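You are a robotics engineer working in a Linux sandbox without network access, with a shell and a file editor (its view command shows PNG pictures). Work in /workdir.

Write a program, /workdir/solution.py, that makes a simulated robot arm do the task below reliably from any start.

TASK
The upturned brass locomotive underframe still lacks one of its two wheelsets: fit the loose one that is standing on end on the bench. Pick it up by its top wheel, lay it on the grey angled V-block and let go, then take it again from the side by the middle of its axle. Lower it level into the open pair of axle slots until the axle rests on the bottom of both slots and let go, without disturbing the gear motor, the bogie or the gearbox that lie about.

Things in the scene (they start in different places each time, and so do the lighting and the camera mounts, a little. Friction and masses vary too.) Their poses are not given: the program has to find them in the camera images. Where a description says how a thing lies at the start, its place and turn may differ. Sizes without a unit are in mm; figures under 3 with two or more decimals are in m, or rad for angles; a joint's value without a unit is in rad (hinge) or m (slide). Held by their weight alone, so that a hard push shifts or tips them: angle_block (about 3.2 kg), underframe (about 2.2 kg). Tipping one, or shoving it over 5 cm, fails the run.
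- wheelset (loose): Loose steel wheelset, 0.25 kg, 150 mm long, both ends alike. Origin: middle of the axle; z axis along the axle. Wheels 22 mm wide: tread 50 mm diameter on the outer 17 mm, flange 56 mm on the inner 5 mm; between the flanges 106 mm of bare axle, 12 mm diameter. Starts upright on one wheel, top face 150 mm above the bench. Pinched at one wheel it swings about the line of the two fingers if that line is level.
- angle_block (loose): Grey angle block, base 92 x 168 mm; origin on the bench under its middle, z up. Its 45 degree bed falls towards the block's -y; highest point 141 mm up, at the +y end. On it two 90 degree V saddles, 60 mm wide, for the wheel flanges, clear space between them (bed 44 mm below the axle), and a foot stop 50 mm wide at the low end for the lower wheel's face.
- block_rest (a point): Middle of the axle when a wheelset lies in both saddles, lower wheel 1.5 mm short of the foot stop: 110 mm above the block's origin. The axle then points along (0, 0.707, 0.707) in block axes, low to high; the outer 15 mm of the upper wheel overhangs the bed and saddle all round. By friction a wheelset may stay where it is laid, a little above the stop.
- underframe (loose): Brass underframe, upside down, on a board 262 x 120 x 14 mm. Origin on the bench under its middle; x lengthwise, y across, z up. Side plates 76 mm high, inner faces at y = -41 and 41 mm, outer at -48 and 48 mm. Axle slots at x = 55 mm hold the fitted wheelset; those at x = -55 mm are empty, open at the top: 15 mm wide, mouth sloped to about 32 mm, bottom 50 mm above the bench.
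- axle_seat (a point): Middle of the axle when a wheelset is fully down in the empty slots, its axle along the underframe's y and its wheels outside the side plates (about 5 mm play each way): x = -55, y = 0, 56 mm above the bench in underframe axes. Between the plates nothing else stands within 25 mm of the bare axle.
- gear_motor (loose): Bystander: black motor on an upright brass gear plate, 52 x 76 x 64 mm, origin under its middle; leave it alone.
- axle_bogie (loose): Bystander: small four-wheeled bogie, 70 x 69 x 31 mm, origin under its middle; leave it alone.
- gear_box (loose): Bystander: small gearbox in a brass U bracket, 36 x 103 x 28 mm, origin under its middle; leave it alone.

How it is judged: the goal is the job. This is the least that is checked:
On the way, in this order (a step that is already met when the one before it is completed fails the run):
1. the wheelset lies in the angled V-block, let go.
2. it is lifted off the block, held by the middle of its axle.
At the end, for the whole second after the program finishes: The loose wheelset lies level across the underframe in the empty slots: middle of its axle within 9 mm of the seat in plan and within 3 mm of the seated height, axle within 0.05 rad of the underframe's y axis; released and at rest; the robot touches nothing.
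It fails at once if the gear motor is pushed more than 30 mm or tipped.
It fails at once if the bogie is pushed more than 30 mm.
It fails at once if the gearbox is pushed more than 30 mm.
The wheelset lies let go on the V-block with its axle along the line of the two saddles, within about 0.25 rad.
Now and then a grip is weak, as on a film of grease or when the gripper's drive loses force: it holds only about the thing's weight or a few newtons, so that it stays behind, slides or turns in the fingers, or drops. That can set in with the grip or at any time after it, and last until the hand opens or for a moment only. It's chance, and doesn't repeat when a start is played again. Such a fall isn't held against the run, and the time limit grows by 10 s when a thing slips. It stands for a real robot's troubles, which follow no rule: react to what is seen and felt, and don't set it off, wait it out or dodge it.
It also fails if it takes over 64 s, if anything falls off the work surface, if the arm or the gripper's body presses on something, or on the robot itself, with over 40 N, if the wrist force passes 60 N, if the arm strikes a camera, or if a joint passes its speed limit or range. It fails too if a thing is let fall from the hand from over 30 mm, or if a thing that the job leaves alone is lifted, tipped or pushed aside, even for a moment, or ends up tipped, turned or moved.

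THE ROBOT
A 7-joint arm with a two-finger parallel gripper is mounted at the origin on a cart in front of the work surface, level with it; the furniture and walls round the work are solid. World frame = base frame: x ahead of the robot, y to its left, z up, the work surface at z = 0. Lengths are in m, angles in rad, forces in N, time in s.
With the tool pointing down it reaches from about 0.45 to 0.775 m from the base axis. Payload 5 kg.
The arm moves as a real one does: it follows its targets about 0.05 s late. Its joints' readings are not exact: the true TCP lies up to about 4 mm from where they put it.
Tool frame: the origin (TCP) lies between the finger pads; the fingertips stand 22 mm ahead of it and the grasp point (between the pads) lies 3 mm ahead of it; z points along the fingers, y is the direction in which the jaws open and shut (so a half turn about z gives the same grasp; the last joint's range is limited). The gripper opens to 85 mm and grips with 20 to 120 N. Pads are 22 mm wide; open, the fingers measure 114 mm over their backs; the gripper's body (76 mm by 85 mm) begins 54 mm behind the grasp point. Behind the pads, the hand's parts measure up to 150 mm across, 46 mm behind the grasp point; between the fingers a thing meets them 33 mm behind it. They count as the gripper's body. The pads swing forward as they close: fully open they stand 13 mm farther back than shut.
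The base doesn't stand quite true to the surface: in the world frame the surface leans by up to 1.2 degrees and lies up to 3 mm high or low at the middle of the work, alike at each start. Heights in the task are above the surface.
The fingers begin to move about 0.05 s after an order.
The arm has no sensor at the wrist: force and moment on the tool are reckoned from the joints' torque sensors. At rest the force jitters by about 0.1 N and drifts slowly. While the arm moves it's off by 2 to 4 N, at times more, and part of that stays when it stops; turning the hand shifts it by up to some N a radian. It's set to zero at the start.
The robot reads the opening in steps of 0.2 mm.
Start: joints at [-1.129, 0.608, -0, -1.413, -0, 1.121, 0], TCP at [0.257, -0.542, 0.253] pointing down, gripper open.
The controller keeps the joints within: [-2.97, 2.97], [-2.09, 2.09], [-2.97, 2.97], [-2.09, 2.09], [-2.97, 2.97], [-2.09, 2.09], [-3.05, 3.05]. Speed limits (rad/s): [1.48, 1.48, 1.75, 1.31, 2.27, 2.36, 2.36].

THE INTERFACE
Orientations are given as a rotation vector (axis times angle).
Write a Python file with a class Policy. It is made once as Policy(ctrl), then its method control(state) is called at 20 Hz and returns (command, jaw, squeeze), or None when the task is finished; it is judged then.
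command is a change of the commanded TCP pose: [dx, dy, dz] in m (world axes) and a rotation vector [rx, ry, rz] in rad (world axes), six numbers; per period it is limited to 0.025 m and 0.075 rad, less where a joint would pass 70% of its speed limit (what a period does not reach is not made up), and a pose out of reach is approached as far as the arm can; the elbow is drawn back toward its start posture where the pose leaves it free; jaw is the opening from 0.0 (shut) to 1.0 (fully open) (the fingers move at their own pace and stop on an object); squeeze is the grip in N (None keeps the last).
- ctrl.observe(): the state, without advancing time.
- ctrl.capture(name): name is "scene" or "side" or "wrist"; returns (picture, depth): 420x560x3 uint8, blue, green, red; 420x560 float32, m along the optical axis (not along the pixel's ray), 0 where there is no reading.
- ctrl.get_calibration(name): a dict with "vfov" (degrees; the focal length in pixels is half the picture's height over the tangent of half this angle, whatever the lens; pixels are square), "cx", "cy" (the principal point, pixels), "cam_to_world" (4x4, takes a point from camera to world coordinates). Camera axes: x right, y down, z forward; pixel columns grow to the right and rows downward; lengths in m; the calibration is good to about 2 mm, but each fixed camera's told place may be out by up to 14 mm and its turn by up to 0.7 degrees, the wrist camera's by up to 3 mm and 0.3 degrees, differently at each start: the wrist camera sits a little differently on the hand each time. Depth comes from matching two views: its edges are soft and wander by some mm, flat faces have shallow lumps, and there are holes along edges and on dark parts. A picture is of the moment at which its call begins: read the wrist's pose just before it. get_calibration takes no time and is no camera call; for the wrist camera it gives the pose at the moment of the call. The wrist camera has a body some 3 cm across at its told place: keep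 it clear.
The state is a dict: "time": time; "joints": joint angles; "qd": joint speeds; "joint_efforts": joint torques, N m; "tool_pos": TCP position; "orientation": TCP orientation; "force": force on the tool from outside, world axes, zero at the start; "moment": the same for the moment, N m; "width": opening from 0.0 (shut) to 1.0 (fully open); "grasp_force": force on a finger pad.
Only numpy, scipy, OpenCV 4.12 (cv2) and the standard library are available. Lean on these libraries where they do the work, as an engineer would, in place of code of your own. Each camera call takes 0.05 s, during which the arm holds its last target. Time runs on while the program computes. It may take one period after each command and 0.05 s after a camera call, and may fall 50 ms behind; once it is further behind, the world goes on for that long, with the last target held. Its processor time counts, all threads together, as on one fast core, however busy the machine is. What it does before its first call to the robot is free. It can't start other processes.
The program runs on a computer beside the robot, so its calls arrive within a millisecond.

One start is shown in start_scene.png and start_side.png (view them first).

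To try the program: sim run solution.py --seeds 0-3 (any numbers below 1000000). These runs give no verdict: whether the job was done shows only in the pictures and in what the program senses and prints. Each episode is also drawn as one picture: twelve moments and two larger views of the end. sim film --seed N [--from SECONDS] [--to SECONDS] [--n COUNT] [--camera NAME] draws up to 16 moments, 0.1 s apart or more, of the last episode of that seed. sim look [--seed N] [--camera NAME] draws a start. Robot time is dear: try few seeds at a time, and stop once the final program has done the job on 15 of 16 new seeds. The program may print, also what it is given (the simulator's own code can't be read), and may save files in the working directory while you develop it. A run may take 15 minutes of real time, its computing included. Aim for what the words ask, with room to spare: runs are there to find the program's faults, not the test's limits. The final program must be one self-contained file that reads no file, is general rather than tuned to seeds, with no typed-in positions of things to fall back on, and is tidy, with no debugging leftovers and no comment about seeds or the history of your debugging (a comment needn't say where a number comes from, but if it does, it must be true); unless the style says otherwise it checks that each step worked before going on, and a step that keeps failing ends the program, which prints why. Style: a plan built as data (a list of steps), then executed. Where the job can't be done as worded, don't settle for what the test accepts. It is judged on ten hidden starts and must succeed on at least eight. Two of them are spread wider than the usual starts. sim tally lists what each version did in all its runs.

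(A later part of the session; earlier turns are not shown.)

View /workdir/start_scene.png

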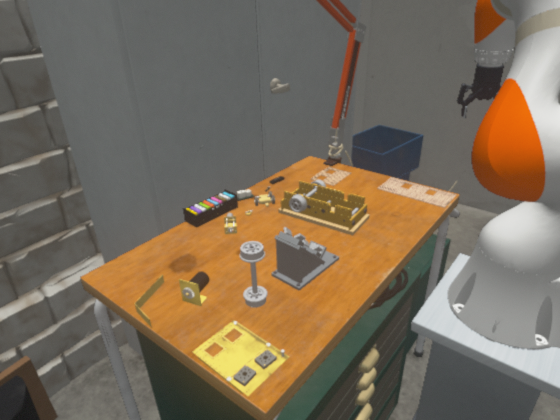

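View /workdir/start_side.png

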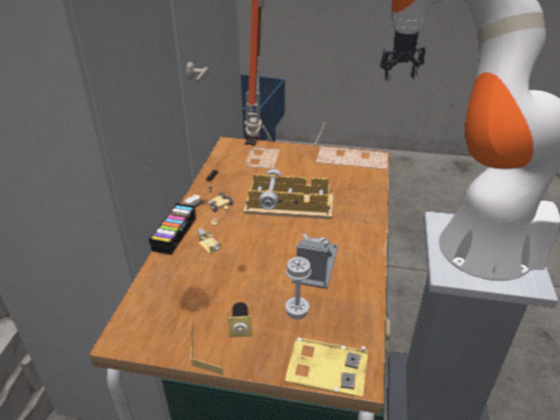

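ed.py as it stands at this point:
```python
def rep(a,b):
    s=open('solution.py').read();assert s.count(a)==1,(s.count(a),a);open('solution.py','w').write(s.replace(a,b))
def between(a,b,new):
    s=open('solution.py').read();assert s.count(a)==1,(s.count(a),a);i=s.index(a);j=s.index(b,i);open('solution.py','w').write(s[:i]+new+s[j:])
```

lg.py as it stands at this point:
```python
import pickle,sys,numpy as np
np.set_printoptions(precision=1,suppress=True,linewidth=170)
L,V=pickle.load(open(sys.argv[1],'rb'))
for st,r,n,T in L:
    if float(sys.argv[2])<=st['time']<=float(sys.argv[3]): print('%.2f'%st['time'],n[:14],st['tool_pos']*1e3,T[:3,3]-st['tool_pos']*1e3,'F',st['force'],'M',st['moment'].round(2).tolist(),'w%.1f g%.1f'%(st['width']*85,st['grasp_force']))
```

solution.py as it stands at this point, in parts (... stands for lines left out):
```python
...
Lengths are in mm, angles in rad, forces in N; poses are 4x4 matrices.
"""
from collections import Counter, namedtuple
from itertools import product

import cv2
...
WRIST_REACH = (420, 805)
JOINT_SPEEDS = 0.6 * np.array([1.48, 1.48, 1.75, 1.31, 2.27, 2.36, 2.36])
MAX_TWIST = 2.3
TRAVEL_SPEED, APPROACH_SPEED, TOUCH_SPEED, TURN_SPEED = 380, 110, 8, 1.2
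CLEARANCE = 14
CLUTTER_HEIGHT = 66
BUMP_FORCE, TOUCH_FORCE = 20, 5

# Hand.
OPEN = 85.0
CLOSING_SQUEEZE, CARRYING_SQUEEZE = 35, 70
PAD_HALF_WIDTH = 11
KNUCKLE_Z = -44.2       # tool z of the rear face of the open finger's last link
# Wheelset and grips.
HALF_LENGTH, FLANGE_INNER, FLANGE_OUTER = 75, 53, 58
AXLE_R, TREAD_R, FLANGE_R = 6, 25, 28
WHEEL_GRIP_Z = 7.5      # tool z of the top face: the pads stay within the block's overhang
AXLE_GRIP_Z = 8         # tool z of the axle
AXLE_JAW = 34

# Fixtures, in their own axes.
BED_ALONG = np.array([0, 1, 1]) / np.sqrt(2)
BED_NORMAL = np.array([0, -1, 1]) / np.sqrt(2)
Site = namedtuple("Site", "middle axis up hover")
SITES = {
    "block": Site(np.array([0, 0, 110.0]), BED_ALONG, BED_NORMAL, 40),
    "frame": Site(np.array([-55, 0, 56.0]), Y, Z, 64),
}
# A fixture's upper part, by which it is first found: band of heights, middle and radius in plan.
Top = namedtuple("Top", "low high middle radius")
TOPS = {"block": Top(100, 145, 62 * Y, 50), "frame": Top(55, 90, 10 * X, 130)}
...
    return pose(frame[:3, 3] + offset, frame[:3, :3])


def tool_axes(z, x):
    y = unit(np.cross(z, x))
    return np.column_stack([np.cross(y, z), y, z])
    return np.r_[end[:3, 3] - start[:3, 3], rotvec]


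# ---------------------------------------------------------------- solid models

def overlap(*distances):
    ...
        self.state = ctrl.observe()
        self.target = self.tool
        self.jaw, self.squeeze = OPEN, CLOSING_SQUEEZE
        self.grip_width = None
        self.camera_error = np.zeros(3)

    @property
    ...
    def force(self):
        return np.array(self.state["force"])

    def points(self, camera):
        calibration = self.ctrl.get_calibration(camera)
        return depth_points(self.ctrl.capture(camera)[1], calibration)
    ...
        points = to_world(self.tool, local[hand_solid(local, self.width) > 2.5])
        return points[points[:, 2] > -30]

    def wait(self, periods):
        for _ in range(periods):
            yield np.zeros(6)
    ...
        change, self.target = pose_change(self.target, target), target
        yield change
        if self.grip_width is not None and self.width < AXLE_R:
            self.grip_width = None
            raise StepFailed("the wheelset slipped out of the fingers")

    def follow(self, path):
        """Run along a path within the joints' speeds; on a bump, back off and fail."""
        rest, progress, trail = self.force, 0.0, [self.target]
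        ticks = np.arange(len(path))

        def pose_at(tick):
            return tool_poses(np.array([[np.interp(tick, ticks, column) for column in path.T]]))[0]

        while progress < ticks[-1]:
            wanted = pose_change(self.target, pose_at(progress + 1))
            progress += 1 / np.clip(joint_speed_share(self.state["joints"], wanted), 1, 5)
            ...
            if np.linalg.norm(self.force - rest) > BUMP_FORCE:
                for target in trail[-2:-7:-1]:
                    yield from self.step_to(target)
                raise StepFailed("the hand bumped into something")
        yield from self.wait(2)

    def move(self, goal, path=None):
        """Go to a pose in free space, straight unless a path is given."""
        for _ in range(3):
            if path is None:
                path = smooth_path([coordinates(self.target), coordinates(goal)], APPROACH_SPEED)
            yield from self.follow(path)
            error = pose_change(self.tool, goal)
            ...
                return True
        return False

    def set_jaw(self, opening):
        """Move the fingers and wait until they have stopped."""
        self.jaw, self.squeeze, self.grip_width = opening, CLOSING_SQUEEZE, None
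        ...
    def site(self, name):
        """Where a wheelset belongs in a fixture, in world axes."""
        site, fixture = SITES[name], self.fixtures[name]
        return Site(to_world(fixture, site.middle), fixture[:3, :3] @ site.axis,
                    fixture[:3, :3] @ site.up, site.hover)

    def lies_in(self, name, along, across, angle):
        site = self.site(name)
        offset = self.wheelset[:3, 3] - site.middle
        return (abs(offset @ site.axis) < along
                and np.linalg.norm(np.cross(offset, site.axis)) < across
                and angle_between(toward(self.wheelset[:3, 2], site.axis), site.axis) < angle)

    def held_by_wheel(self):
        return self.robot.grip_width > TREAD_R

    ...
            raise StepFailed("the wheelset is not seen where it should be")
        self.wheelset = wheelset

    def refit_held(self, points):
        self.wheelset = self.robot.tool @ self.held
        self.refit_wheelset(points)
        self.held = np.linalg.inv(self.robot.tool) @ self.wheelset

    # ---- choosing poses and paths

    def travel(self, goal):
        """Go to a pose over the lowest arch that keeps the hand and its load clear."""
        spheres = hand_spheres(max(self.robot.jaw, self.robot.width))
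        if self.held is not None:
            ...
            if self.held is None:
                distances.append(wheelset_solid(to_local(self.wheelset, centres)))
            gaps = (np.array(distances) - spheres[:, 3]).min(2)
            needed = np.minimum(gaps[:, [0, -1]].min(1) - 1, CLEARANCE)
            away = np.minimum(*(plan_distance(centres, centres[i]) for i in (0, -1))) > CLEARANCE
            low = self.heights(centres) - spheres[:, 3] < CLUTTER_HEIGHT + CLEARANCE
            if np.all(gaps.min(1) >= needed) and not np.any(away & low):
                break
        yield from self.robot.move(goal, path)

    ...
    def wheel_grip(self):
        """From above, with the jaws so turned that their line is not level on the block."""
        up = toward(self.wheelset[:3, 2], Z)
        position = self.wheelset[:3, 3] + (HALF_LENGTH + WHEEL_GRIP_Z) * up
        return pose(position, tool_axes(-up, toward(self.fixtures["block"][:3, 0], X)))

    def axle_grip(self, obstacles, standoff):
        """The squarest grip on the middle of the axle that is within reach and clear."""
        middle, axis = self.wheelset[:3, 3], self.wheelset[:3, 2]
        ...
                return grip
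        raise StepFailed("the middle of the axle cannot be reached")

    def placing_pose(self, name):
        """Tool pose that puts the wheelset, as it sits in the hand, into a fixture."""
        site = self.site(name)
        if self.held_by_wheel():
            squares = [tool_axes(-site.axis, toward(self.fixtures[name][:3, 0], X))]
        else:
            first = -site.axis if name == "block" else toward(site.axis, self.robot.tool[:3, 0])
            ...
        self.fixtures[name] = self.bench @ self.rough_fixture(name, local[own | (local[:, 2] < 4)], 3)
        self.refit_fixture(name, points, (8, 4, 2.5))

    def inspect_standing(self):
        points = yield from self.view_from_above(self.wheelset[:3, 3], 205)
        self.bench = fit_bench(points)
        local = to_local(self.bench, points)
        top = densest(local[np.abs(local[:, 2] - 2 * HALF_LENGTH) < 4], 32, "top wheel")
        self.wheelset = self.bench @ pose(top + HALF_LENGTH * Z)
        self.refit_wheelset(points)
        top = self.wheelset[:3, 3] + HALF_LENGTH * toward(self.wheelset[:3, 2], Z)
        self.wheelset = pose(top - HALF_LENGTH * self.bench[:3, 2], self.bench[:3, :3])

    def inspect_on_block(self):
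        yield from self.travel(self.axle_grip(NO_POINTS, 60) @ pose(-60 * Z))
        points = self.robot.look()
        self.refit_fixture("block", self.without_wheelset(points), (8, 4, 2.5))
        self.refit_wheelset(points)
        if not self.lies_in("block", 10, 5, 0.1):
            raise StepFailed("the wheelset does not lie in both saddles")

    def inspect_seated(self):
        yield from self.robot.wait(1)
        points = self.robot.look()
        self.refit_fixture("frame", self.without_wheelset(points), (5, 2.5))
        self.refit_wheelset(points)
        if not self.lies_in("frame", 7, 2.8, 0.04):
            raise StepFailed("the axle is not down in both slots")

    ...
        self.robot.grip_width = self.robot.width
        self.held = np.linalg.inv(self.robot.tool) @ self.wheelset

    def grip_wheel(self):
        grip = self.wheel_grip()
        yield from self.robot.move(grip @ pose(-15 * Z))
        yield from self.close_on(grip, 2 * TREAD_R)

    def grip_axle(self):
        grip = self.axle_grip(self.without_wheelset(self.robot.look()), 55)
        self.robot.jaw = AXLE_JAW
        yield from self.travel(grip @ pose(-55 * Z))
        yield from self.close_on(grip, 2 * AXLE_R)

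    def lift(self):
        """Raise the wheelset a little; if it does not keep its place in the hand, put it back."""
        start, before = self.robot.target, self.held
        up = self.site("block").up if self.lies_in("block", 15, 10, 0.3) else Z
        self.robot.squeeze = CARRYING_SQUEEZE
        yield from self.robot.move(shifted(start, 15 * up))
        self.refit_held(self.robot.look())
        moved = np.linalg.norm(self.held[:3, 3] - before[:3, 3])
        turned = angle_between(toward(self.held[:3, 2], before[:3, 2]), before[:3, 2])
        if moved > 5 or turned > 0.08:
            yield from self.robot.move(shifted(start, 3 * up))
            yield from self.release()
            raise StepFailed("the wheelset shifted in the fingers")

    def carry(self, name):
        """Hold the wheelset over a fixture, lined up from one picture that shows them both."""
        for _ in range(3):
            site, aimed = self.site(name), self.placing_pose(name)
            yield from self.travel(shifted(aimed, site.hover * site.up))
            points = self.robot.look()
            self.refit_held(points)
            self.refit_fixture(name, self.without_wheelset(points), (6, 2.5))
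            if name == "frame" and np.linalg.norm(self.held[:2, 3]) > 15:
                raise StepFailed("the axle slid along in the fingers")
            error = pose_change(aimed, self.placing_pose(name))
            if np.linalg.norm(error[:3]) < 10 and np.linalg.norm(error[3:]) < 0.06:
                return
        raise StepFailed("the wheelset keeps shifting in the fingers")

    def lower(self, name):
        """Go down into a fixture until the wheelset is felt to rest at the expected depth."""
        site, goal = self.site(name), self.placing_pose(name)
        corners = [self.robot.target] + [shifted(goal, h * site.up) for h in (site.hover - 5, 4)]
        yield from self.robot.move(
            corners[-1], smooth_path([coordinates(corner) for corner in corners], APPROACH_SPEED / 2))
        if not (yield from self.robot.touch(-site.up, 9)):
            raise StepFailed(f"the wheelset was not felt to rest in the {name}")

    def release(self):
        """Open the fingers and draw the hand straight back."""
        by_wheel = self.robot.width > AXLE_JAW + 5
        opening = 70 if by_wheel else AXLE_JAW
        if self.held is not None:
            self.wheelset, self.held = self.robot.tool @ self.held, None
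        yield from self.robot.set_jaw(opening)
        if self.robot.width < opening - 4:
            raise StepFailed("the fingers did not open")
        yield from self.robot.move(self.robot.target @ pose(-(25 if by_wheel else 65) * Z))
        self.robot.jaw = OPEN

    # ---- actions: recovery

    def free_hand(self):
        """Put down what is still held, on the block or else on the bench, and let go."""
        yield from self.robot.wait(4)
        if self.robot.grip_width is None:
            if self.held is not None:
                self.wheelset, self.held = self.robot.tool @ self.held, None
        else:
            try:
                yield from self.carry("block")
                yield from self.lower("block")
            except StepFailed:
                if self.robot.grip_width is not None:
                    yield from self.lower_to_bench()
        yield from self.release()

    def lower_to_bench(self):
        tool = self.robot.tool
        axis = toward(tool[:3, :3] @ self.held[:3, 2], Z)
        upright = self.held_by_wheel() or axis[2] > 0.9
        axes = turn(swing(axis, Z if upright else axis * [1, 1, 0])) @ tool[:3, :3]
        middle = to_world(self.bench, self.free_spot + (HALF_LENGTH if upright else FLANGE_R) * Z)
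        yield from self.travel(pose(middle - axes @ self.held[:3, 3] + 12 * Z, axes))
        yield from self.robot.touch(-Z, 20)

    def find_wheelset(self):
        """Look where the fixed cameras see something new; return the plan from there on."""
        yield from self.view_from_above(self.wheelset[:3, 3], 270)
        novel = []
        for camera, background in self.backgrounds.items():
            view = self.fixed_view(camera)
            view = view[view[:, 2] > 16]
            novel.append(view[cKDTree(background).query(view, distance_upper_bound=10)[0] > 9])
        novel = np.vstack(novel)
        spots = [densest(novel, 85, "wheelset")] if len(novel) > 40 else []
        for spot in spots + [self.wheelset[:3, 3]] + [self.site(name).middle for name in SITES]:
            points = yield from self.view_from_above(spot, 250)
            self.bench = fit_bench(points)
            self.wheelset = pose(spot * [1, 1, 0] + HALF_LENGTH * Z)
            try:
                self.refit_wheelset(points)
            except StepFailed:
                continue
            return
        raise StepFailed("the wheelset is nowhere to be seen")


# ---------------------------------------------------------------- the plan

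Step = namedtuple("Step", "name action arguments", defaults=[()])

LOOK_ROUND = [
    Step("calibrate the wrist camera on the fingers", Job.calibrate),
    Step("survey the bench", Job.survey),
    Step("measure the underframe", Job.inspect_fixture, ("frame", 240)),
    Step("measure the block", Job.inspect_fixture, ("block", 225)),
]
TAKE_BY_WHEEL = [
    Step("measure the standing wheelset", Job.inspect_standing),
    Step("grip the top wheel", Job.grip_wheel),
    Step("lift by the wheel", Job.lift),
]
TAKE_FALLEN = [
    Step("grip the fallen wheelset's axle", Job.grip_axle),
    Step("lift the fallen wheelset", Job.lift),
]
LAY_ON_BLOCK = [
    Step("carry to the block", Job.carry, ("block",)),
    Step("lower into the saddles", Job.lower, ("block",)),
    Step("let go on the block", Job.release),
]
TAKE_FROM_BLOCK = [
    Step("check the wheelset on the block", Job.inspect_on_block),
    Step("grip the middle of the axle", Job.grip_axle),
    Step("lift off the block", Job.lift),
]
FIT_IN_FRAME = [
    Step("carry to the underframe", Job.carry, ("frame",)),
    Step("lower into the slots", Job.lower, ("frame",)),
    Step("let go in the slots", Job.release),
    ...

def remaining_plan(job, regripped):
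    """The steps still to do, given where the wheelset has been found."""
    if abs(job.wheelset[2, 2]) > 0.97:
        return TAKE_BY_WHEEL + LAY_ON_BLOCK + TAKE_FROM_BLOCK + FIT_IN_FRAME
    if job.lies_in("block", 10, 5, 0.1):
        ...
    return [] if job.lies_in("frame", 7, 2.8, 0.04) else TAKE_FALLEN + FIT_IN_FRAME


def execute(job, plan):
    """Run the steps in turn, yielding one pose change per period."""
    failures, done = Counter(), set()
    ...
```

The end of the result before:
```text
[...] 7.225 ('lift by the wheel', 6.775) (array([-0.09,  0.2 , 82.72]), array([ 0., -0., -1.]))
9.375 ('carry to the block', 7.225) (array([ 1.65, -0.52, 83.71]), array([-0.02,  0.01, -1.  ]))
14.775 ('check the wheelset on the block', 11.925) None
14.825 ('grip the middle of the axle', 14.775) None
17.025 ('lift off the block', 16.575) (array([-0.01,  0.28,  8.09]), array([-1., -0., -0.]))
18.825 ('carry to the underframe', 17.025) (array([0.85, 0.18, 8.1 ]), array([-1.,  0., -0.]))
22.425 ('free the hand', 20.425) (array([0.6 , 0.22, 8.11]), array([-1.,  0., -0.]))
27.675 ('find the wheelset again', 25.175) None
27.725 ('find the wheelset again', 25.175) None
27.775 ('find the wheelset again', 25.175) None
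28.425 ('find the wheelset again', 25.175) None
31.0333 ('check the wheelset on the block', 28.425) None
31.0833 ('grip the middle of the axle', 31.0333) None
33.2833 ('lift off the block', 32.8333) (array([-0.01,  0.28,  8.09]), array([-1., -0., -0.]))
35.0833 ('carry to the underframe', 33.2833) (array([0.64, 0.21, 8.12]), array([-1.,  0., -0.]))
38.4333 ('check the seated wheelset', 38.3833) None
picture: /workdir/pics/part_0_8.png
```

```bash
cd /workdir; python3 - <<'E'
from ed import *
rep('CLOSING_SQUEEZE, CARRYING_SQUEEZE = 35, 70','CLOSING_SQUEEZE, CARRYING_SQUEEZE, FULL_SQUEEZE = 35, 70, 120')
rep('WHEEL_GRIP_Z = 7.5 ','WHEEL_GRIP_Z = 5.5 ')
rep('AXLE_GRIP_Z = 8 ','AXLE_GRIP_Z = 3 ')
rep('AXLE_JAW = 34','AXLE_JAW, WHEEL_JAW = 30, 70')
rep('opening = 70 if','opening = WHEEL_JAW if')
rep('''        self.grip_width = None
        self.camera_error''','''        self.grip_width = None  # opening when the grip was last checked; None with an empty hand
        self.slipped = False    # whether the grip has been felt to give since then
        self.camera_error''')
between('    def wait(self','    def touch','''    def feel_grip(self):
        """Fail if the load is gone; squeeze harder if the grip gives."""
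        if self.grip_width is None:
            return
        if self.width < 0.5 * self.grip_width:
            self.grip_width = None
            raise StepFailed("the wheelset slipped out of the fingers")
        sagging = self.state["grasp_force"] < 0.7 * CLOSING_SQUEEZE
        if sagging or abs(self.width - self.grip_width) > 2:
            self.slipped, self.squeeze = True, FULL_SQUEEZE

    def step_to(self, target):
        change, self.target = pose_change(self.target, target), target
        yield change
        self.feel_grip()

    def wait(self, periods):
        for _ in range(periods):
            yield from self.step_to(self.target)

    def follow(self, path):
        """Run along a path within the joints' speeds; on a bump, back off and fail."""
        rest, progress, trail = self.force, 0.0, [self.target]
        ticks = np.arange(len(path))

        def pose_at(tick):
            return tool_poses(np.array([[np.interp(tick, ticks, column) for column in path.T]]))[0]

        while progress < ticks[-1]:
            wanted = pose_change(self.target, pose_at(progress + 1))
            progress += 1 / np.clip(joint_speed_share(self.state["joints"], wanted), 1, 5)
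            trail.append(pose_at(progress))
            yield from self.step_to(trail[-1])
            if np.linalg.norm(self.force - rest) > BUMP_FORCE and self.force @ self.force > rest @ rest:
                for target in trail[-4:-8:-1]:
                    yield from self.step_to(target)
                yield from self.wait(4)
                self.target = self.tool
                raise StepFailed("the hand bumped into something")
        yield from self.wait(2)

    def move(self, goal, path=None, speed=APPROACH_SPEED):
        """Go to a pose in free space, straight unless a path is given."""
        for _ in range(3):
            if path is None:
                path = smooth_path([coordinates(self.target), coordinates(goal)], speed)
            yield from self.follow(path)
            error = pose_change(self.tool, goal)
            if np.linalg.norm(error[:3]) < 0.7 and np.linalg.norm(error[3:]) < 0.006:
                return
            yield from self.wait(2)
            self.target, path = self.tool, None
        raise StepFailed("the arm did not reach its goal")

''')
rep('''            needed = np.minimum(gaps[:, [0, -1]].min(1) - 1, CLEARANCE)
            away = np.minimum(*(plan_distance(centres, centres[i]) for i in (0, -1))) > CLEARANCE
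            low = self.heights(centres) - spheres[:, 3] < CLUTTER_HEIGHT + CLEARANCE
            if np.all(gaps.min(1) >= needed) and not np.any(away & low):
''','''            gone, to_go = (plan_distance(centres, centres[i]) for i in (0, -1))
            needed = np.minimum(gaps[:, :1] + gone.max(1) / 3, gaps[:, -1:] + to_go.max(1) / 3) - 2
            low = self.heights(centres) - spheres[:, 3] < CLUTTER_HEIGHT + CLEARANCE
            if (np.all(gaps >= np.minimum(needed, CLEARANCE))
                    and not np.any(low & (np.minimum(gone, to_go) > CLEARANCE))):
''')
between('    def refit_held','    # ---- choosing','''    def refit_held(self, points):
        """Measure the wheelset in the hand; return how far its ends have moved in the grip."""
        self.wheelset = expected = self.robot.tool @ self.held
        self.refit_wheelset(points)
        self.held = np.linalg.inv(self.robot.tool) @ self.wheelset
        self.robot.grip_width, self.robot.slipped = self.robot.width, False
        return displacement(expected, self.wheelset)

''')
rep('''# ---------------------------------------------------------------- solid models''','''def displacement(before, after):
    """The farthest that either end of a wheelset has moved between two poses."""
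    shift = after[:3, 3] - before[:3, 3]
    sweep = HALF_LENGTH * (toward(after[:3, 2], before[:3, 2]) - before[:3, 2])
    return max(np.linalg.norm(shift + sweep), np.linalg.norm(shift - sweep))


# ---------------------------------------------------------------- solid models''')
between('    def axle_grip','    def placing_pose','''    def axle_grip(self, obstacles, offsets=(0,)):
        """The squarest grip that is within reach and clear, at an offset from the axle's middle."""
        middle, axis = self.wheelset[:3, 3], self.wheelset[:3, 2]
        axis = toward(axis, -Z if abs(axis[2]) > 0.3 else middle + np.cross(middle, Z) / 2)
        square = tool_axes(unit(axis * axis[2] - Z), axis)
        obstacles = thinned(obstacles[np.linalg.norm(obstacles - middle, axis=1) < 150], 4)
        options = sorted(product((0, np.pi), np.radians([0, 12, -12, 24, -24, 36, -36, 48, -48]),
                                 np.radians([0, 6, -6, 12, -12, 18, -18])),
                         key=lambda option: np.abs(option) @ (0.1, 1, 1))
        for offset, (flip, roll, lean) in product(offsets, options):
            axes = square @ turn(roll * X) @ turn(lean * Y) @ turn(flip * Z)
            grip = pose(middle + offset * axis - AXLE_GRIP_Z * axes[:, 2], axes)
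            if (reachable(grip) and reachable(backed_off(grip))
                    and np.sum(hand_solid(to_local(grip, obstacles), AXLE_JAW) < 2) < 3):
                return grip
        raise StepFailed("the axle cannot be reached")

''')
rep('def tool_axes','''def backed_off(tool, distance=STANDOFF):
    return tool @ pose(-distance * Z)


def tool_axes''')
rep('CLEARANCE = 14\n','STANDOFF, CLEARANCE = 65, 14\n')
between('    def inspect_standing','    def inspect_seated','''    def inspect_standing(self):
        points = yield from self.view_from_above(self.wheelset[:3, 3], self.wheelset[2, 3] + 130)
        self.bench = fit_bench(points)
        guesses = [shifted(self.wheelset, offset) for offset in product(np.arange(-24, 25, 6), repeat=3)]
        near = points[wheelset_solid(to_local(self.wheelset, points)) < 35]
        self.wheelset = best_guesses(wheelset_solid, guesses, self.loose_points(near), 3)[0]
        self.refit_wheelset(points)

    def inspect_on_block(self):
        yield from self.travel(backed_off(self.axle_grip(NO_POINTS)))
        points = self.robot.look()
        self.refit_fixture("block", self.without_wheelset(points), (8, 4, 2.5))
        self.refit_wheelset(points)
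        if not self.lies_in("block"):
            raise StepFailed("the wheelset does not lie in both saddles")

''')
between('    def inspect_standing','    def inspect_on_block','''    def inspect_standing(self):
        """Measure the top wheel; a wheelset that is nearly upright stands flat on the bench."""
        top = top_of(self.wheelset)
        points = yield from self.view_from_above(top, top[2] + 55)
        self.bench = fit_bench(points)
        upright = pose(-HALF_LENGTH * self.bench[:3, 2], self.bench[:3, :3])
        if abs(self.wheelset[2, 2]) > 0.995:
            face = points[(plan_distance(points, top) < 70) & (np.abs(points[:, 2] - top[2]) < 14)]
            self.wheelset = shifted(upright, densest(face, 32, "top wheel") + np.median(face[:, 2]) * Z)
        self.refit_wheelset(points)
        if abs(self.wheelset[2, 2]) > 0.995:
            self.wheelset = shifted(upright, top_of(self.wheelset))

''')
rep('def displacement','''def top_of(wheelset):
    return wheelset[:3, 3] + HALF_LENGTH * toward(wheelset[:3, 2], Z)


def displacement''')
rep('position = self.wheelset[:3, 3] + (HALF_LENGTH + WHEEL_GRIP_Z) * up','position = top_of(self.wheelset) + WHEEL_GRIP_Z * up')
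between('Site = named','# A fixture','''# Where a wheelset rests, the height from which it is lowered, and how far it may lie off that
# place: along its axle, across it and in angle.
Site = namedtuple("Site", "middle axis up hover play")
SITES = {
    "block": Site(np.array([0, 0, 110.0]), BED_ALONG, BED_NORMAL, 40, (10, 5, 0.1)),
    "frame": Site(np.array([-55, 0, 56.0]), Y, Z, 60, (7, 2.5, 0.04)),
}
''')
between('        return Site(to_world','    def held_by_wheel','''        return site._replace(middle=to_world(fixture, site.middle),
                             axis=fixture[:3, :3] @ site.axis, up=fixture[:3, :3] @ site.up)

    def lies_in(self, name):
        site = self.site(name)
        offset = self.wheelset[:3, 3] - site.middle
        errors = [abs(offset @ site.axis), np.linalg.norm(np.cross(offset, site.axis)),
                  angle_between(toward(self.wheelset[:3, 2], site.axis), site.axis)]
        return np.all(np.less(errors, site.play))

''')
rep('if not self.lies_in("frame", 7, 2.8, 0.04):','if not self.lies_in("frame"):')
between('    def grip_wheel','# ---------------------------------------------------------------- the plan','''    def grip_wheel(self):
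        grip = self.wheel_grip()
        yield from self.robot.move(backed_off(grip, 17))
        yield from self.close_on(grip, 2 * TREAD_R)

    def grip_axle(self, offsets):
        """Line up over the axle until it is seen to lie still under the hand, then grip it."""
        obstacles = NO_POINTS
        for _ in range(4):
            points = self.robot.look()
            self.refit_wheelset(points)
            obstacles = np.r_[obstacles, self.without_wheelset(points)]
            grip = self.axle_grip(obstacles, offsets)
            error = pose_change(self.robot.tool, backed_off(grip))
            if np.linalg.norm(error[:3]) < 4 and np.linalg.norm(error[3:]) < 0.05:
                self.robot.jaw = AXLE_JAW
                yield from self.robot.wait(3)
                yield from self.close_on(grip, 2 * AXLE_R)
                return
            yield from self.travel(backed_off(grip))
        raise StepFailed("the wheelset does not lie still")

    def lift(self):
        """Raise the wheelset a little; if it does not keep its place in the hand, put it back."""
        start = self.robot.target
        up = self.site("block").up if self.lies_in("block") else Z
        self.robot.squeeze = CARRYING_SQUEEZE
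        yield from self.robot.move(shifted(start, 15 * up))
        resting = self.wheelset[:3, 3]
        if self.refit_held(self.robot.look()) > 7 or self.robot.grip_is_weak:
            risen = (self.wheelset[:3, 3] - resting) @ up
            yield from self.robot.touch(-up, np.clip(risen, 0, 15), 3 * TOUCH_SPEED)
            yield from self.robot.set_jaw(self.robot.width + 8)
            raise StepFailed("the grip does not hold the wheelset firmly")

    def carry(self, name):
        """Hold the wheelset over a fixture, lined up from one picture that shows them both."""
        for _ in range(3):
            site = self.site(name)
            yield from self.travel(shifted(self.placing_pose(name), site.hover * site.up))
            points = self.robot.look()
            moved = self.refit_held(points)
            self.refit_fixture(name, self.without_wheelset(points), (6, 2.5))
            if moved < 8:
                return
        raise StepFailed("the wheelset keeps shifting in the fingers")

    def lower(self, name):
        """Go down in stages, watching the grip, until the wheelset is felt and seen to rest."""
        site = self.site(name)
        for height in (site.hover - 8, site.hover / 2 - 5, 4):
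            goal = shifted(self.placing_pose(name), height * site.up)
            yield from self.robot.move(goal, speed=LOWERING_SPEED, stop_on_slip=True)
            while self.refit_held(self.robot.look()) > 2:
                pass

''')
between('    def lower(self','# ---------------------------------------------------------------- the plan','''    def lower(self, name):
        """Go down in stages, watching the grip, until the wheelset is felt and seen to rest."""
        site = self.site(name)
        heights = [site.hover - 8, site.hover / 2 - 5, 4]
        for _ in range(len(heights) + 6):
            goal = shifted(self.placing_pose(name), heights[0] * site.up)
            path = smooth_path([coordinates(self.robot.target), coordinates(goal)], LOWERING_SPEED)
            arrived = yield from self.robot.follow(path, wary=True)
            if self.refit_held(self.robot.look()) < 3 and arrived:
                heights.pop(0)
            if not heights or self.lies_in(name):
                break
        else:
            raise StepFailed("the wheelset keeps shifting in the fingers")
        yield from self.robot.touch(-site.up, 8)
        self.refit_held(self.robot.look())
        if not self.lies_in(name):
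            raise StepFailed(f"the wheelset has not come to rest in the {name}")

    def release(self):
        """Open the fingers and draw the hand straight back."""
        by_wheel = self.robot.width > AXLE_JAW + 5
        opening = max(WHEEL_JAW if by_wheel else AXLE_JAW, self.robot.width)
        if self.held is not None:
            self.wheelset, self.held = self.robot.tool @ self.held, None
        yield from self.robot.set_jaw(opening)
        if self.robot.width < opening - 4:
            raise StepFailed("the fingers did not open")
        yield from self.robot.move(backed_off(self.robot.target, 27 if by_wheel else STANDOFF))
        self.robot.jaw = OPEN

    # ---- actions: recovery

    def free_hand(self):
        """Put down what is still held, on the block or else on the bench, and let go."""
        with suppress(StepFailed):
            yield from self.robot.wait(6)
            if self.robot.grip_width is not None:
                self.refit_held(self.robot.look())
                yield from self.carry("block")
                yield from self.lower("block")
        if self.robot.grip_width is not None and not self.lies_in("block"):
            yield from self.lower_to_bench()
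        yield from self.release()

    def lower_to_bench(self):
        tool = self.robot.tool
        axis = toward(tool[:3, :3] @ self.held[:3, 2], Z)
        upright = abs(self.held[2, 2]) > 0.7
        axes = turn(swing(axis, Z if upright else axis * [1, 1, 0])) @ tool[:3, :3]
        middle = to_world(self.bench, self.free_spot + (HALF_LENGTH if upright else FLANGE_R) * Z)
        yield from self.travel(pose(middle - axes @ self.held[:3, 3] + 40 * Z, axes))
        yield from self.robot.touch(-Z, 45, 2 * TOUCH_SPEED)

    def find_wheelset(self):
        """Look where the fixed cameras see something new, then at the likely places."""
        last_seen = self.wheelset[:3, 3]
        yield from self.view_from_above(last_seen, 260)
        novel = []
        for camera, background in self.backgrounds.items():
            view = self.fixed_view(camera)
            view = view[view[:, 2] > 16]
            novel.append(view[cKDTree(background).query(view, distance_upper_bound=10)[0] > 9])
        novel = np.vstack(novel)
        spots = [densest(novel, 85, "wheelset")] if len(novel) > 40 else []
        for spot in spots + [last_seen] + [self.site(name).middle for name in SITES]:
            points = yield from self.view_from_above(spot, 260)
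            self.bench = fit_bench(points)
            for name in SITES:
                if plan_distance(self.site(name).middle, spot) < 130:
                    with suppress(StepFailed):
                        self.refit_fixture(name, points, (6, 2.5))
            self.wheelset = pose(spot * [1, 1, 0] + HALF_LENGTH * Z)
            with suppress(StepFailed):
                self.refit_wheelset(points)
                return
        raise StepFailed("the wheelset is nowhere to be seen")


''')
rep('from itertools','from contextlib import suppress\nfrom itertools')
rep('TRAVEL_SPEED, APPROACH_SPEED, TOUCH_SPEED, TURN_SPEED = 380, 110, 8, 1.2','TRAVEL_SPEED, APPROACH_SPEED, LOWERING_SPEED, TOUCH_SPEED = 380, 110, 55, 8\nTURN_SPEED = 1.2')
rep('def move(self, goal, path=None, speed=APPROACH_SPEED):','def move(self, goal, path=None):')
rep('coordinates(goal)], speed)','coordinates(goal)], APPROACH_SPEED)')
rep('''    def follow(self, path):
        """Run along a path within the joints' speeds; on a bump, back off and fail."""
''','''    def follow(self, path, wary=False):
        """Run along a path within the joints' speeds; on a bump, back off and fail.

        A wary move stops when a grip that was firm gives. Return whether the end was reached.
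        """
        wary = wary and not self.grip_is_weak
''')
rep('while progress < ticks[-1]:','while progress < ticks[-1] and not (wary and self.slipped):')
rep('''something")
        yield from self.wait(2)
''','''something")
        yield from self.wait(2)
        return progress >= ticks[-1]
''')
rep('''        sagging = self.state["grasp_force"] < 0.7 * CLOSING_SQUEEZE
        if sagging or''','''        if self.grip_is_weak or''')
rep('''    def points(self, camera)''','''    @property
    def grip_is_weak(self):
        return self.state["grasp_force"] < 0.8 * CLOSING_SQUEEZE

    def points(self, camera)''')
between('    def touch','    def set_jaw','''    def touch(self, direction, distance, speed=TOUCH_SPEED):
        """Creep along a direction until something resists, or for the whole distance."""
        forces, stride = [self.force @ direction], speed * PERIOD
        for _ in range(int(distance / stride)):
            yield from self.step_to(shifted(self.target, stride * direction))
            forces.append(self.force @ direction)
            if np.median(forces) - forces[-1] > TOUCH_FORCE:
                yield from self.step_to(shifted(self.target, -stride * direction))
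                return

''')
rep('''        site = self.site(name)
        if self.held_by_wheel():''','''        site = self.site(name)
        if name == "frame" and (abs(self.held[0, 3]) > 15 or abs(self.held[2, 2]) > 0.35):
            raise StepFailed("the axle is no longer held squarely by its middle")
        if self.held_by_wheel():''')
rep('''"grip the fallen wheelset's axle", Job.grip_axle)''','''"grip the fallen wheelset's axle", Job.grip_axle, ((0, 14, -14, 28, -28),))''')
rep('''"grip the middle of the axle", Job.grip_axle)''','''"grip the middle of the axle", Job.grip_axle)''')
rep('def grip_axle(self, offsets):','def grip_axle(self, offsets=(0,)):')
between('    if abs(job.wheelset[2, 2]) > 0.97','def execute','''    if regripped and job.lies_in("frame"):
        return []
    if job.lies_in("block"):
        return TAKE_FROM_BLOCK + FIT_IN_FRAME
    take = TAKE_BY_WHEEL if abs(job.wheelset[2, 2]) > 0.85 else TAKE_FALLEN
    return take + LAY_ON_BLOCK + TAKE_FROM_BLOCK + FIT_IN_FRAME


''')
E
python3 dev.py; sim run devrun.py --seeds 9
python3 dev.py "carry to the block" 0.9 0.3 10; sim run devrun.py --seeds 10-11
python3 dev.py "carry to the underframe" 0.9 0.3 8; sim run devrun.py --seeds 12-13
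```

```text
seed 9: ran (25.22 s, 0.33 s of it while the program computed)
  peaks (forces smoothed over 0.04 s; joint_speed as a share of its limit): {'wrist_N': 15.05, 'joint_speed': 0.61}
  printed:
    0.1-1.9 measure the underframe: [ 500.3 -287.6    0.6] -5
    1.9-3.7 measure the block: [494.3 131.1  -2.4] -23
    3.7-4.8 measure the standing wheelset: at [498.1 325.9  70.3] [  0.7   0.6 100. ]
    4.8-6.9 grip the top wheel: held [-0.1  0.1 80.8] [  0.   -0.  -57.3] w48.3 g35
    6.9-7.4 lift by the wheel: held [ 0.9  0.3 85.3] [ -0.7  -0.4 -57.3] w45.2 g123
    7.4-9.4 carry to the block: held [ 1.3  0.5 85.5] [ -1.   -0.5 -57.3] w45.2 g124
    9.4-11.9 lower into the saddles: held [ 2.3  0.2 85.6] [ -2.   -0.1 -57.3] w45.2 g124 | rel [0.8 1.1 0.2] deg [-0.9 -0.4]
    12.8-15.4 check the wheelset on the block: | rel [-1.  -0.1 -0.2] deg [ 0. -0.]
    15.4-17.4 grip the middle of the axle: held [-0.   0.3  3.1] [-56.   -0.  -11.9] w10.7 g34
    17.4-17.9 lift off the block: held [0.4 0.2 3. ] [-56.    0.2 -12. ] w9.7 g68
    17.9-19.8 carry to the underframe: held [0.2 0.2 3.1] [-56.    0.1 -12. ] w9.7 g68
    19.8-22.6 lower into the slots: held [0.5 0.1 3.1] [-56.    0.  -12.2] w9.7 g69 | rel [-0.1 -0.  -0.1] deg [0.  0.2]
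    23.8-23.9 check the seated wheelset: | rel [ 0.5 -0.2 -0.2] deg [-0.1  0.1]
    The wheelset is seated in the underframe.
    d/r498_335.pkl qmax [1.13, 1.08, 0.4, 2.06, 1.11, 1.83, 1.42] q6min 0.50
seed 9 drawn, picture: /workdir/pics/film_20_9.png
1 run
seed 10: ran (31.37 s, 0.42 s of it while the program computed)
  peaks (forces smoothed over 0.04 s; joint_speed as a share of its limit): {'wrist_N': 19.79, 'joint_speed': 0.67}
  printed:
    0.1-2.0 measure the underframe: [ 514.2 -218.6    0.3] -9
    2.0-3.7 measure the block: [632.3 148.4  -3. ] -0
    3.7-5.2 measure the standing wheelset: at [427.  180.2  71.6] [  1.2   0.5 100. ]
    5.2-6.8 grip the top wheel: held [-0.2  0.  80.7] [  0.   -0.  -57.3] w48.6 g35
    6.8-7.3 lift by the wheel: held [ 2.1 -0.3 81.4] [ -1.1   0.2 -57.3] w47.4 g72
    FAULT 8.1583
    7.3-8.8 carry to the block: held [ 2.1 -0.3 81.4] [ -1.1   0.2 -57.3] w21.8 g0
    Could not carry to the block: the wheelset slipped out of the fingers.
    10.4-12.8 find the wheelset again: at [578.7   4.5  25.6] [ 23.4 -97.2  -0. ]
    12.8-16.0 grip the fallen wheelset's axle: held [-0.  0.  3.] [57.3 -0.  -0. ] w10.7 g34
    16.0-16.4 lift the fallen wheelset: held [0.9 0.1 3. ] [57.3 -0.1  0.1] w9.7 g68
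    16.4-18.1 carry to the block: held [0.8 0.1 2.9] [57.3 -0.1  0.2] w9.7 g68
    18.1-20.4 lower into the saddles: held [1.3 0.1 2.9] [57.3 -0.2  0.4] w9.7 g69 | rel [ 0.8 -0.2  0.6] deg [-0.  -0.2]
    21.6-22.2 check the wheelset on the block: | rel [-0.9  0.1 -0.3] deg [0. 0.]
    22.2-23.6 grip the middle of the axle: held [-0.  0.  3.] [57.3  0.   0. ] w10.7 g34
    23.6-24.0 lift off the block: held [0.7 0.  3.1] [57.3 -0.1  0.2] w9.7 g68
    24.0-25.9 carry to the underframe: held [0.9 0.1 3.1] [57.3 -0.2  0.2] w9.7 g68
    25.9-28.7 lower into the slots: held [0.8 0.  3. ] [57.3 -0.1  0.3] w9.7 g70 | rel [-0.1  0.  -0.4] deg [-0.1 -0.2]
    29.9-30.0 check the seated wheelset: | rel [ 0.8 -0.  -0.3] deg [-0.1 -0.1]
    The wheelset is seated in the underframe.
    d/r427_194.pkl qmax [1.13, 1.08, 0.4, 1.91, 0.64, 1.77, 1.31] q6min 0.59
seed 11: ran (31.66 s, 0.41 s of it while the program computed)
  peaks (forces smoothed over 0.04 s; joint_speed as a share of its limit): {'wrist_N': 16.62, 'joint_speed': 0.64}
  printed:
    0.1-2.2 measure the underframe: [ 477.2 -139.3   -0.2] 4
    2.2-3.5 measure the block: [600.   74.5  -2.4] -2
    3.5-4.8 measure the standing wheelset: at [427.6 226.4  71.1] [  0.9   1.2 100. ]
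    4.8-6.5 grip the top wheel: held [-0.2  0.1 80.7] [  0.   -0.  -57.3] w48.6 g35
    6.5-7.0 lift by the wheel: held [ 0.2 -0.6 81.2] [ -0.5   0.4 -57.3] w47.4 g72
    FAULT 7.9083
    7.0-8.6 carry to the block: held [ 0.2 -0.6 81.2] [ -0.5   0.4 -57.3] w21.8 g0
    Could not carry to the block: the wheelset slipped out of the fingers.
    10.1-12.7 find the wheelset again: at [341.   96.5  26.8] [ 28.6 -95.8   0.8]
    12.7-16.0 grip the fallen wheelset's axle: held [-0.  0.  3.] [56.  -0.  11.9] w10.7 g34
    16.0-16.5 lift the fallen wheelset: held [0.5 0.2 3.1] [56.  -0.  12.1] w9.7 g68
    16.5-18.4 carry to the block: held [0.3 0.2 3.1] [56.  0. 12.] w9.7 g68
    18.4-20.9 lower into the saddles: held [0.5 0.2 3. ] [56.  -0.  12.2] w9.7 g69 | rel [ 0.8  0.2 -0.3] deg [ 0.1 -0.1]
    22.1-22.8 check the wheelset on the block: | rel [-1.1  0.2 -0.4] deg [-0.  0.]
    22.8-24.2 grip the middle of the axle: held [0.  0.3 3.1] [57.3  0.   0. ] w10.7 g35
    24.2-24.7 lift off the block: held [0.9 0.2 3. ] [57.3 -0.1  0.3] w9.7 g68
    24.7-26.2 carry to the underframe: held [0.4 0.2 3. ] [57.3 -0.   0.2] w9.7 g68
    26.2-29.0 lower into the slots: held [0.4 0.2 2.9] [57.3  0.   0.3] w9.7 g70 | rel [ 0.1 -0.  -0.4] deg [-0.  -0.2]
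    30.3-30.3 check the seated wheelset: | rel [ 0.6 -0.5 -0.3] deg [-0.  -0.1]
    The wheelset is seated in the underframe.
    d/r437_229.pkl qmax [1.13, 0.99, 0.38, 2.08, 0.63, 1.59, 1.71] q6min 0.50
seed 10 drawn, picture: /workdir/pics/film_22_10.png
seed 11 drawn, picture: /workdir/pics/film_22_11.png
2 run
seed 12: ran (23.88 s, 0.48 s of it while the program computed)
  peaks (forces smoothed over 0.04 s; joint_speed as a share of its limit): {'wrist_N': 12.11, 'joint_speed': 0.48}
  printed:
    0.1-2.4 measure the underframe: [ 625.4 -137.    -1.4] -1
    2.4-3.6 measure the block: [567.9  83.6  -2.6] -7
    3.6-4.8 measure the standing wheelset: at [562.  280.8  69.8] [  1.2   0.5 100. ]
    4.8-6.5 grip the top wheel: held [-0.1  0.1 80.7] [  0.   -0.  -57.3] w48.3 g36
    6.5-7.0 lift by the wheel: held [ 0.7 -0.3 80.8] [ -0.5   0.2 -57.3] w47.4 g72
    7.0-9.0 carry to the block: held [ 1.  -0.3 81. ] [ -0.7  -0.2 -57.3] w47.4 g73
    9.0-11.5 lower into the saddles: held [ 2.4 -0.  81. ] [ -1.9  -0.2 -57.3] w47.4 g73 | rel [0.9 1.1 0.2] deg [-0.8 -0.3]
    12.4-15.1 check the wheelset on the block: | rel [-1.   0.1 -0.1] deg [0.1 0. ]
    15.1-16.5 grip the middle of the axle: held [-0. -0.  3.] [-57.3  -0.    0. ] w10.7 g34
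    16.5-17.0 lift off the block: held [0.9 0.1 2.9] [-57.3   0.1  -0.2] w9.7 g68
    FAULT 17.9417
    17.0-18.4 carry to the underframe: held [0.9 0.1 2.9] [-57.3   0.1  -0.2] w4.5 g0
    Could not carry to the underframe: the wheelset slipped out of the fingers.
    19.9-22.4 find the wheelset again: at [ 571.2 -139.6   54.4] [ -3.3 -99.9   0.4]
    The wheelset is seated in the underframe.
    d/r564_285.pkl qmax [1.13, 1.05, 0.28, 1.65, 0.84, 1.66, 1.33] q6min 0.85
seed 13: ran (39.95 s, 0.45 s of it while the program computed)
  peaks (forces smoothed over 0.04 s; joint_speed as a share of its limit): {'wrist_N': 15.41, 'joint_speed': 0.49}
  printed:
    0.1-2.2 measure the underframe: [ 507.5 -118.9   -1. ] 6
    2.2-3.4 measure the block: [447.5  51.7  -1.9] 4
    3.4-4.7 measure the standing wheelset: at [478.3 294.5  70.1] [  0.7   0.8 100. ]
    4.7-6.4 grip the top wheel: held [-0.1  0.1 80.7] [  0.   -0.  -57.3] w48.6 g35
    6.4-6.8 lift by the wheel: held [ 0.5  0.7 80.8] [ -0.6  -0.4 -57.3] w47.4 g72
    6.8-8.8 carry to the block: held [ 1.   0.3 81. ] [ -1.2  -0.1 -57.3] w47.4 g72
    8.8-11.3 lower into the saddles: held [ 1.9  0.7 81. ] [ -1.8  -0.4 -57.3] w47.4 g73 | rel [1.  1.  0.2] deg [-0.8 -0.3]
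    12.2-14.9 check the wheelset on the block: | rel [-0.9  0.  -0.2] deg [ 0.1 -0. ]
    14.9-16.3 grip the middle of the axle: held [-0.   0.2  3.1] [-57.3  -0.   -0. ] w10.7 g34
    16.3-16.8 lift off the block: held [1.  0.2 3. ] [-57.3   0.1  -0.2] w9.7 g68
    FAULT 17.675
    16.8-18.1 carry to the underframe: held [1.  0.2 3. ] [-57.3   0.1  -0.2] w4.5 g2
    Could not carry to the underframe: the wheelset slipped out of the fingers.
    19.7-22.0 find the wheelset again: at [ 463.4 -210.    44.2] [  9.3 -95.7 -27.4]
    22.0-25.0 grip the fallen wheelset's axle: held [-0.  0.  3.] [57.3 -0.   0. ] w10.7 g34
    25.0-25.4 lift the fallen wheelset: held [0.7 0.1 2.9] [57.3  0.   0.1] w9.7 g68
    25.4-27.0 carry to the block: held [0.8 0.2 2.9] [57.3 -0.1  0.1] w9.7 g68
    27.0-29.4 lower into the saddles: held [0.7 0.3 2.8] [57.3 -0.1  0.3] w9.7 g69 | rel [ 0.8 -0.3 -0.1] deg [ 0.1 -0.2]
    30.6-31.2 check the wheelset on the block: | rel [-0.8 -0.1 -0.2] deg [-0.  0.]
    31.2-32.6 grip the middle of the axle: held [-0.   0.2  3.1] [57.3  0.   0. ] w10.7 g34
    32.6-33.0 lift off the block: held [0.5 0.2 2.9] [57.3 -0.1  0.1] w9.7 g68
    33.0-34.5 carry to the underframe: held [0.6 0.2 2.9] [57.3 -0.1  0.1] w9.7 g68
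    34.5-37.2 lower into the slots: held [0.6 0.2 2.9] [57.3  0.   0.2] w9.7 g69 | rel [ 0.1 -0.  -0.1] deg [-0.  -0.1]
    38.5-38.5 check the seated wheelset: | rel [ 0.8 -0.2 -0.2] deg [-0.1  0.1]
    The wheelset is seated in the underframe.
    d/r471_296.pkl qmax [1.13, 0.85, 0.36, 1.92, 0.83, 1.41, 1.23] q6min 0.54
seed 12 drawn, picture: /workdir/pics/film_24_12.png
seed 13 drawn, picture: /workdir/pics/film_24_13.png
2 run
```

View /workdir/pics/film_22_11.png

```bash
cd /workdir; python3 lg.py d/r498_335.pkl 6.7 7.7; python3 - <<'E'
import pickle,numpy as np
for f in('r498_335','r437_229'):
    L,V=pickle.load(open(f'd/{f}.pkl','rb'))
    for st,r,n,T in L[::2]:
        if st['joints'][3]<-2.04: print(f,st['time'],n,st['joints'].round(2))
E
```

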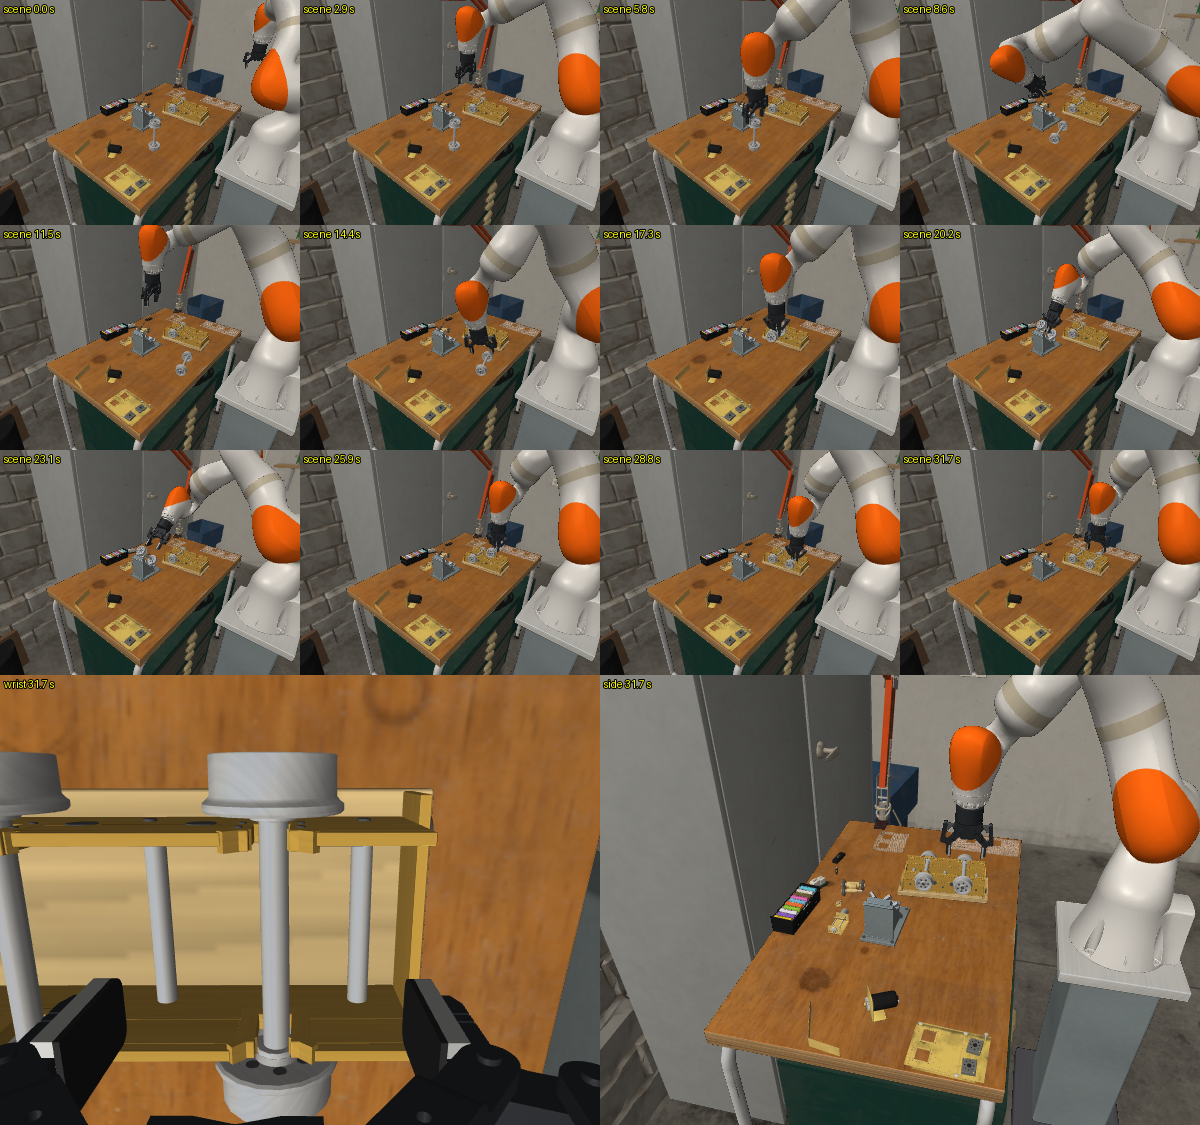

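```text
6.72 grip the top w [498.7 326.4 150.8] [ 0. -0.  0.] F [-0.8 -0.1 -2.5] M [-0.2, -0.14, 0.07] w65.9 g0.0
6.78 grip the top w [498.7 326.4 150.8] [ 0. -0.  0.] F [-0.7 -0.1 -2.5] M [-0.19, -0.11, 0.07] w58.7 g0.0
6.83 grip the top w [498.7 326.4 150.8] [ 0. -0.  0.] F [-0.7 -0.1 -2.2] M [-0.2, -0.11, 0.06] w51.4 g0.0
6.88 grip the top w [498.8 326.5 151.1] [-0.1 -0.1 -0.3] F [-2.1 -1.2  4.9] M [-0.42, 0.17, 0.09] w48.3 g34.8
6.92 lift by the wh [498.8 326.5 151.1] [-0.1 -0.1  0.2] F [-1.9 -1.1  5.7] M [-0.33, 0.13, 0.09] w48.3 g35.2
6.97 lift by the wh [498.8 326.5 151.4] [-0.2 -0.1  1.7] F [-2.4 -1.6  5.8] M [-0.5, 0.22, 0.11] w47.4 g70.5
7.03 lift by the wh [498.7 326.4 151.7] [-0.   0.   4.9] F [-1.6 -0.9 -7.7] M [-0.25, -0.14, 0.15] w47.1 g72.3
7.08 lift by the wh [498.5 326.3 153.5] [0.2 0.1 7.4] F [-0.9 -0.7 -7.7] M [-0.24, -0.13, 0.09] w47.1 g72.3
7.12 lift by the wh [498.5 326.3 156.9] [0.2 0.1 7.1] F [-0.6 -0.7 -8.1] M [-0.34, -0.18, 0.07] w47.1 g72.3
7.17 lift by the wh [498.6 326.3 160.9] [0.1 0.1 4.6] F [ 0.3 -0.4 -5.5] M [-0.29, -0.13, -0.01] w48.6 g31.2
7.22 lift by the wh [498.7 326.4 163.9] [-0.   0.   1.9] F [-0.   0.  -5.2] M [-0.36, -0.21, 0.01] w48.6 g24.3
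7.28 lift by the wh [498.7 326.4 165.4] [-0.  -0.   0.4] F [-0.1  1.3 -6.7] M [-0.45, -0.22, -0.02] w45.2 g123.9
7.33 lift by the wh [498.7 326.4 165.8] [-0. -0.  0.] F [-0.1  1.1 -7.1] M [-0.44, -0.19, -0.03] w45.2 g123.3
7.38 carry to the b [498.6 326.4 165.8] [0.  0.  0.4] F [-0.1  0.8 -7.5] M [-0.41, -0.19, -0.02] w45.2 g123.3
7.47 carry to the b [498.6 326.4 165.8] [0.1 0.1 2.1] F [-0.5  0.9 -7.9] M [-0.41, -0.19, -0.01] w45.2 g123.3
7.53 carry to the b [498.5 326.3 166.3] [0.1 0.1 5.7] F [-0.3  1.1 -8.2] M [-0.39, -0.18, -0.02] w45.2 g123.3
7.58 carry to the b [498.5 326.3 168.3] [ 0.2  0.1 11.3] F [-0.1  0.9 -8.7] M [-0.34, -0.13, -0.04] w45.2 g123.3
7.62 carry to the b [498.4 326.2 172.8] [ 0.3  0.2 18.2] F [-0.7  1.1 -9.8] M [-0.37, -0.16, 0.01] w45.2 g123.3
7.67 carry to the b [498.3 326.2 180.8] [ 0.4  0.2 25.1] F [-0.4  1.2 -9.8] M [-0.33, -0.13, -0.03] w45.2 g123.3
r498_335 14.925 check the wheelset on the block [-0.13  0.44 -0.01 -2.05  1.01  0.77  1.01]
r498_335 15.025 check the wheelset on the block [-0.17  0.49  0.01 -2.06  1.07  0.74  0.93]
r498_335 15.125 check the wheelset on the block [-0.18  0.52  0.03 -2.06  1.1   0.72  0.89]
r498_335 15.225 check the wheelset on the block [-0.19  0.53  0.04 -2.06  1.1   0.71  0.88]
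r498_335 15.325 check the wheelset on the block [-0.19  0.53  0.04 -2.06  1.1   0.71  0.88]
r498_335 15.525 grip the middle of the axle [-0.19  0.53  0.04 -2.06  1.1   0.71  0.88]
r498_335 15.625 grip the middle of the axle [-0.19  0.53  0.04 -2.06  1.09  0.7   0.9 ]
r498_335 15.725 grip the middle of the axle [-0.16  0.52  0.03 -2.06  1.07  0.68  0.94]
r498_335 15.825 grip the middle of the axle [-0.13  0.5   0.02 -2.06  1.03  0.66  1.01]
r498_335 15.925 grip the middle of the axle [-0.1   0.49  0.02 -2.06  1.    0.64  1.06]
r498_335 16.025 grip the middle of the axle [-0.1   0.49  0.01 -2.06  0.99  0.64  1.07]
r498_335 16.175 grip the middle of the axle [-0.1   0.49  0.02 -2.06  0.99  0.64  1.07]
r498_335 16.275 grip the middle of the axle [-0.1   0.49  0.02 -2.06  0.99  0.64  1.07]
r498_335 16.375 grip the middle of the axle [-0.1   0.49  0.02 -2.06  0.99  0.64  1.07]
r498_335 16.475 grip the middle of the axle [-0.1   0.5   0.03 -2.06  1.    0.63  1.06]
r498_335 16.575 grip the middle of the axle [-0.1   0.53  0.04 -2.05  1.02  0.6   1.05]
r498_335 16.675 grip the middle of the axle [-0.1   0.55  0.06 -2.05  1.05  0.58  1.03]
r498_335 16.775 grip the middle of the axle [-0.1   0.58  0.07 -2.04  1.07  0.56  1.01]
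r498_335 18.025 carry to the underframe [-0.13  0.61  0.11 -2.04  1.07  0.53  1.  ]
r498_335 18.125 carry to the underframe [-0.12  0.59  0.1  -2.04  1.06  0.54  1.02]
r437_229 15.0583 grip the fallen wheelset's axle [ 0.69  0.63 -0.29 -2.04 -0.02  0.72  1.71]
r437_229 15.1583 grip the fallen wheelset's axle [ 0.68  0.65 -0.29 -2.05 -0.02  0.7   1.7 ]
r437_229 15.2583 grip the fallen wheelset's axle [ 0.67  0.68 -0.28 -2.05 -0.01  0.67  1.7 ]
r437_229 15.3583 grip the fallen wheelset's axle [ 0.66  0.7  -0.27 -2.06 -0.01  0.64  1.7 ]
r437_229 15.4583 grip the fallen wheelset's axle [ 0.65  0.72 -0.27 -2.06 -0.02  0.61  1.7 ]
r437_229 15.5583 grip the fallen wheelset's axle [ 0.64  0.74 -0.26 -2.07 -0.02  0.59  1.7 ]
r437_229 15.6583 grip the fallen wheelset's axle [ 0.64  0.75 -0.25 -2.07 -0.02  0.58  1.7 ]
r437_229 15.7583 grip the fallen wheelset's axle [ 0.64  0.75 -0.25 -2.07 -0.02  0.57  1.7 ]
r437_229 15.8583 grip the fallen wheelset's axle [ 0.64  0.75 -0.25 -2.07 -0.02  0.57  1.7 ]
r437_229 15.9583 grip the fallen wheelset's axle [ 0.64  0.75 -0.25 -2.07 -0.02  0.57  1.7 ]
r437_229 16.0583 lift the fallen wheelset [ 0.64  0.75 -0.25 -2.07 -0.02  0.58  1.7 ]
r437_229 16.1583 lift the fallen wheelset [ 0.63  0.75 -0.25 -2.07 -0.02  0.58  1.71]
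r437_229 16.2583 lift the fallen wheelset [ 0.63  0.73 -0.25 -2.07 -0.03  0.6   1.71]
r437_229 16.3583 lift the fallen wheelset [ 0.63  0.71 -0.25 -2.07 -0.03  0.61  1.71]
r437_229 16.4583 carry to the block [ 0.63  0.71 -0.25 -2.07 -0.03  0.61  1.71]
r437_229 16.6083 carry to the block [ 0.63  0.71 -0.25 -2.07 -0.04  0.61  1.71]
r437_229 16.7083 carry to the block [ 0.64  0.7  -0.26 -2.07 -0.04  0.62  1.71]
r437_229 16.8083 carry to the block [ 0.64  0.65 -0.26 -2.08 -0.05  0.67  1.71]
r437_229 16.9083 carry to the block [ 0.65  0.57 -0.27 -2.08 -0.06  0.74  1.71]
r437_229 17.0083 carry to the block [ 0.64  0.49 -0.28 -2.07 -0.07  0.81  1.7 ]
r437_229 17.1083 carry to the block [ 0.59  0.45 -0.27 -2.04 -0.04  0.85  1.64]
```

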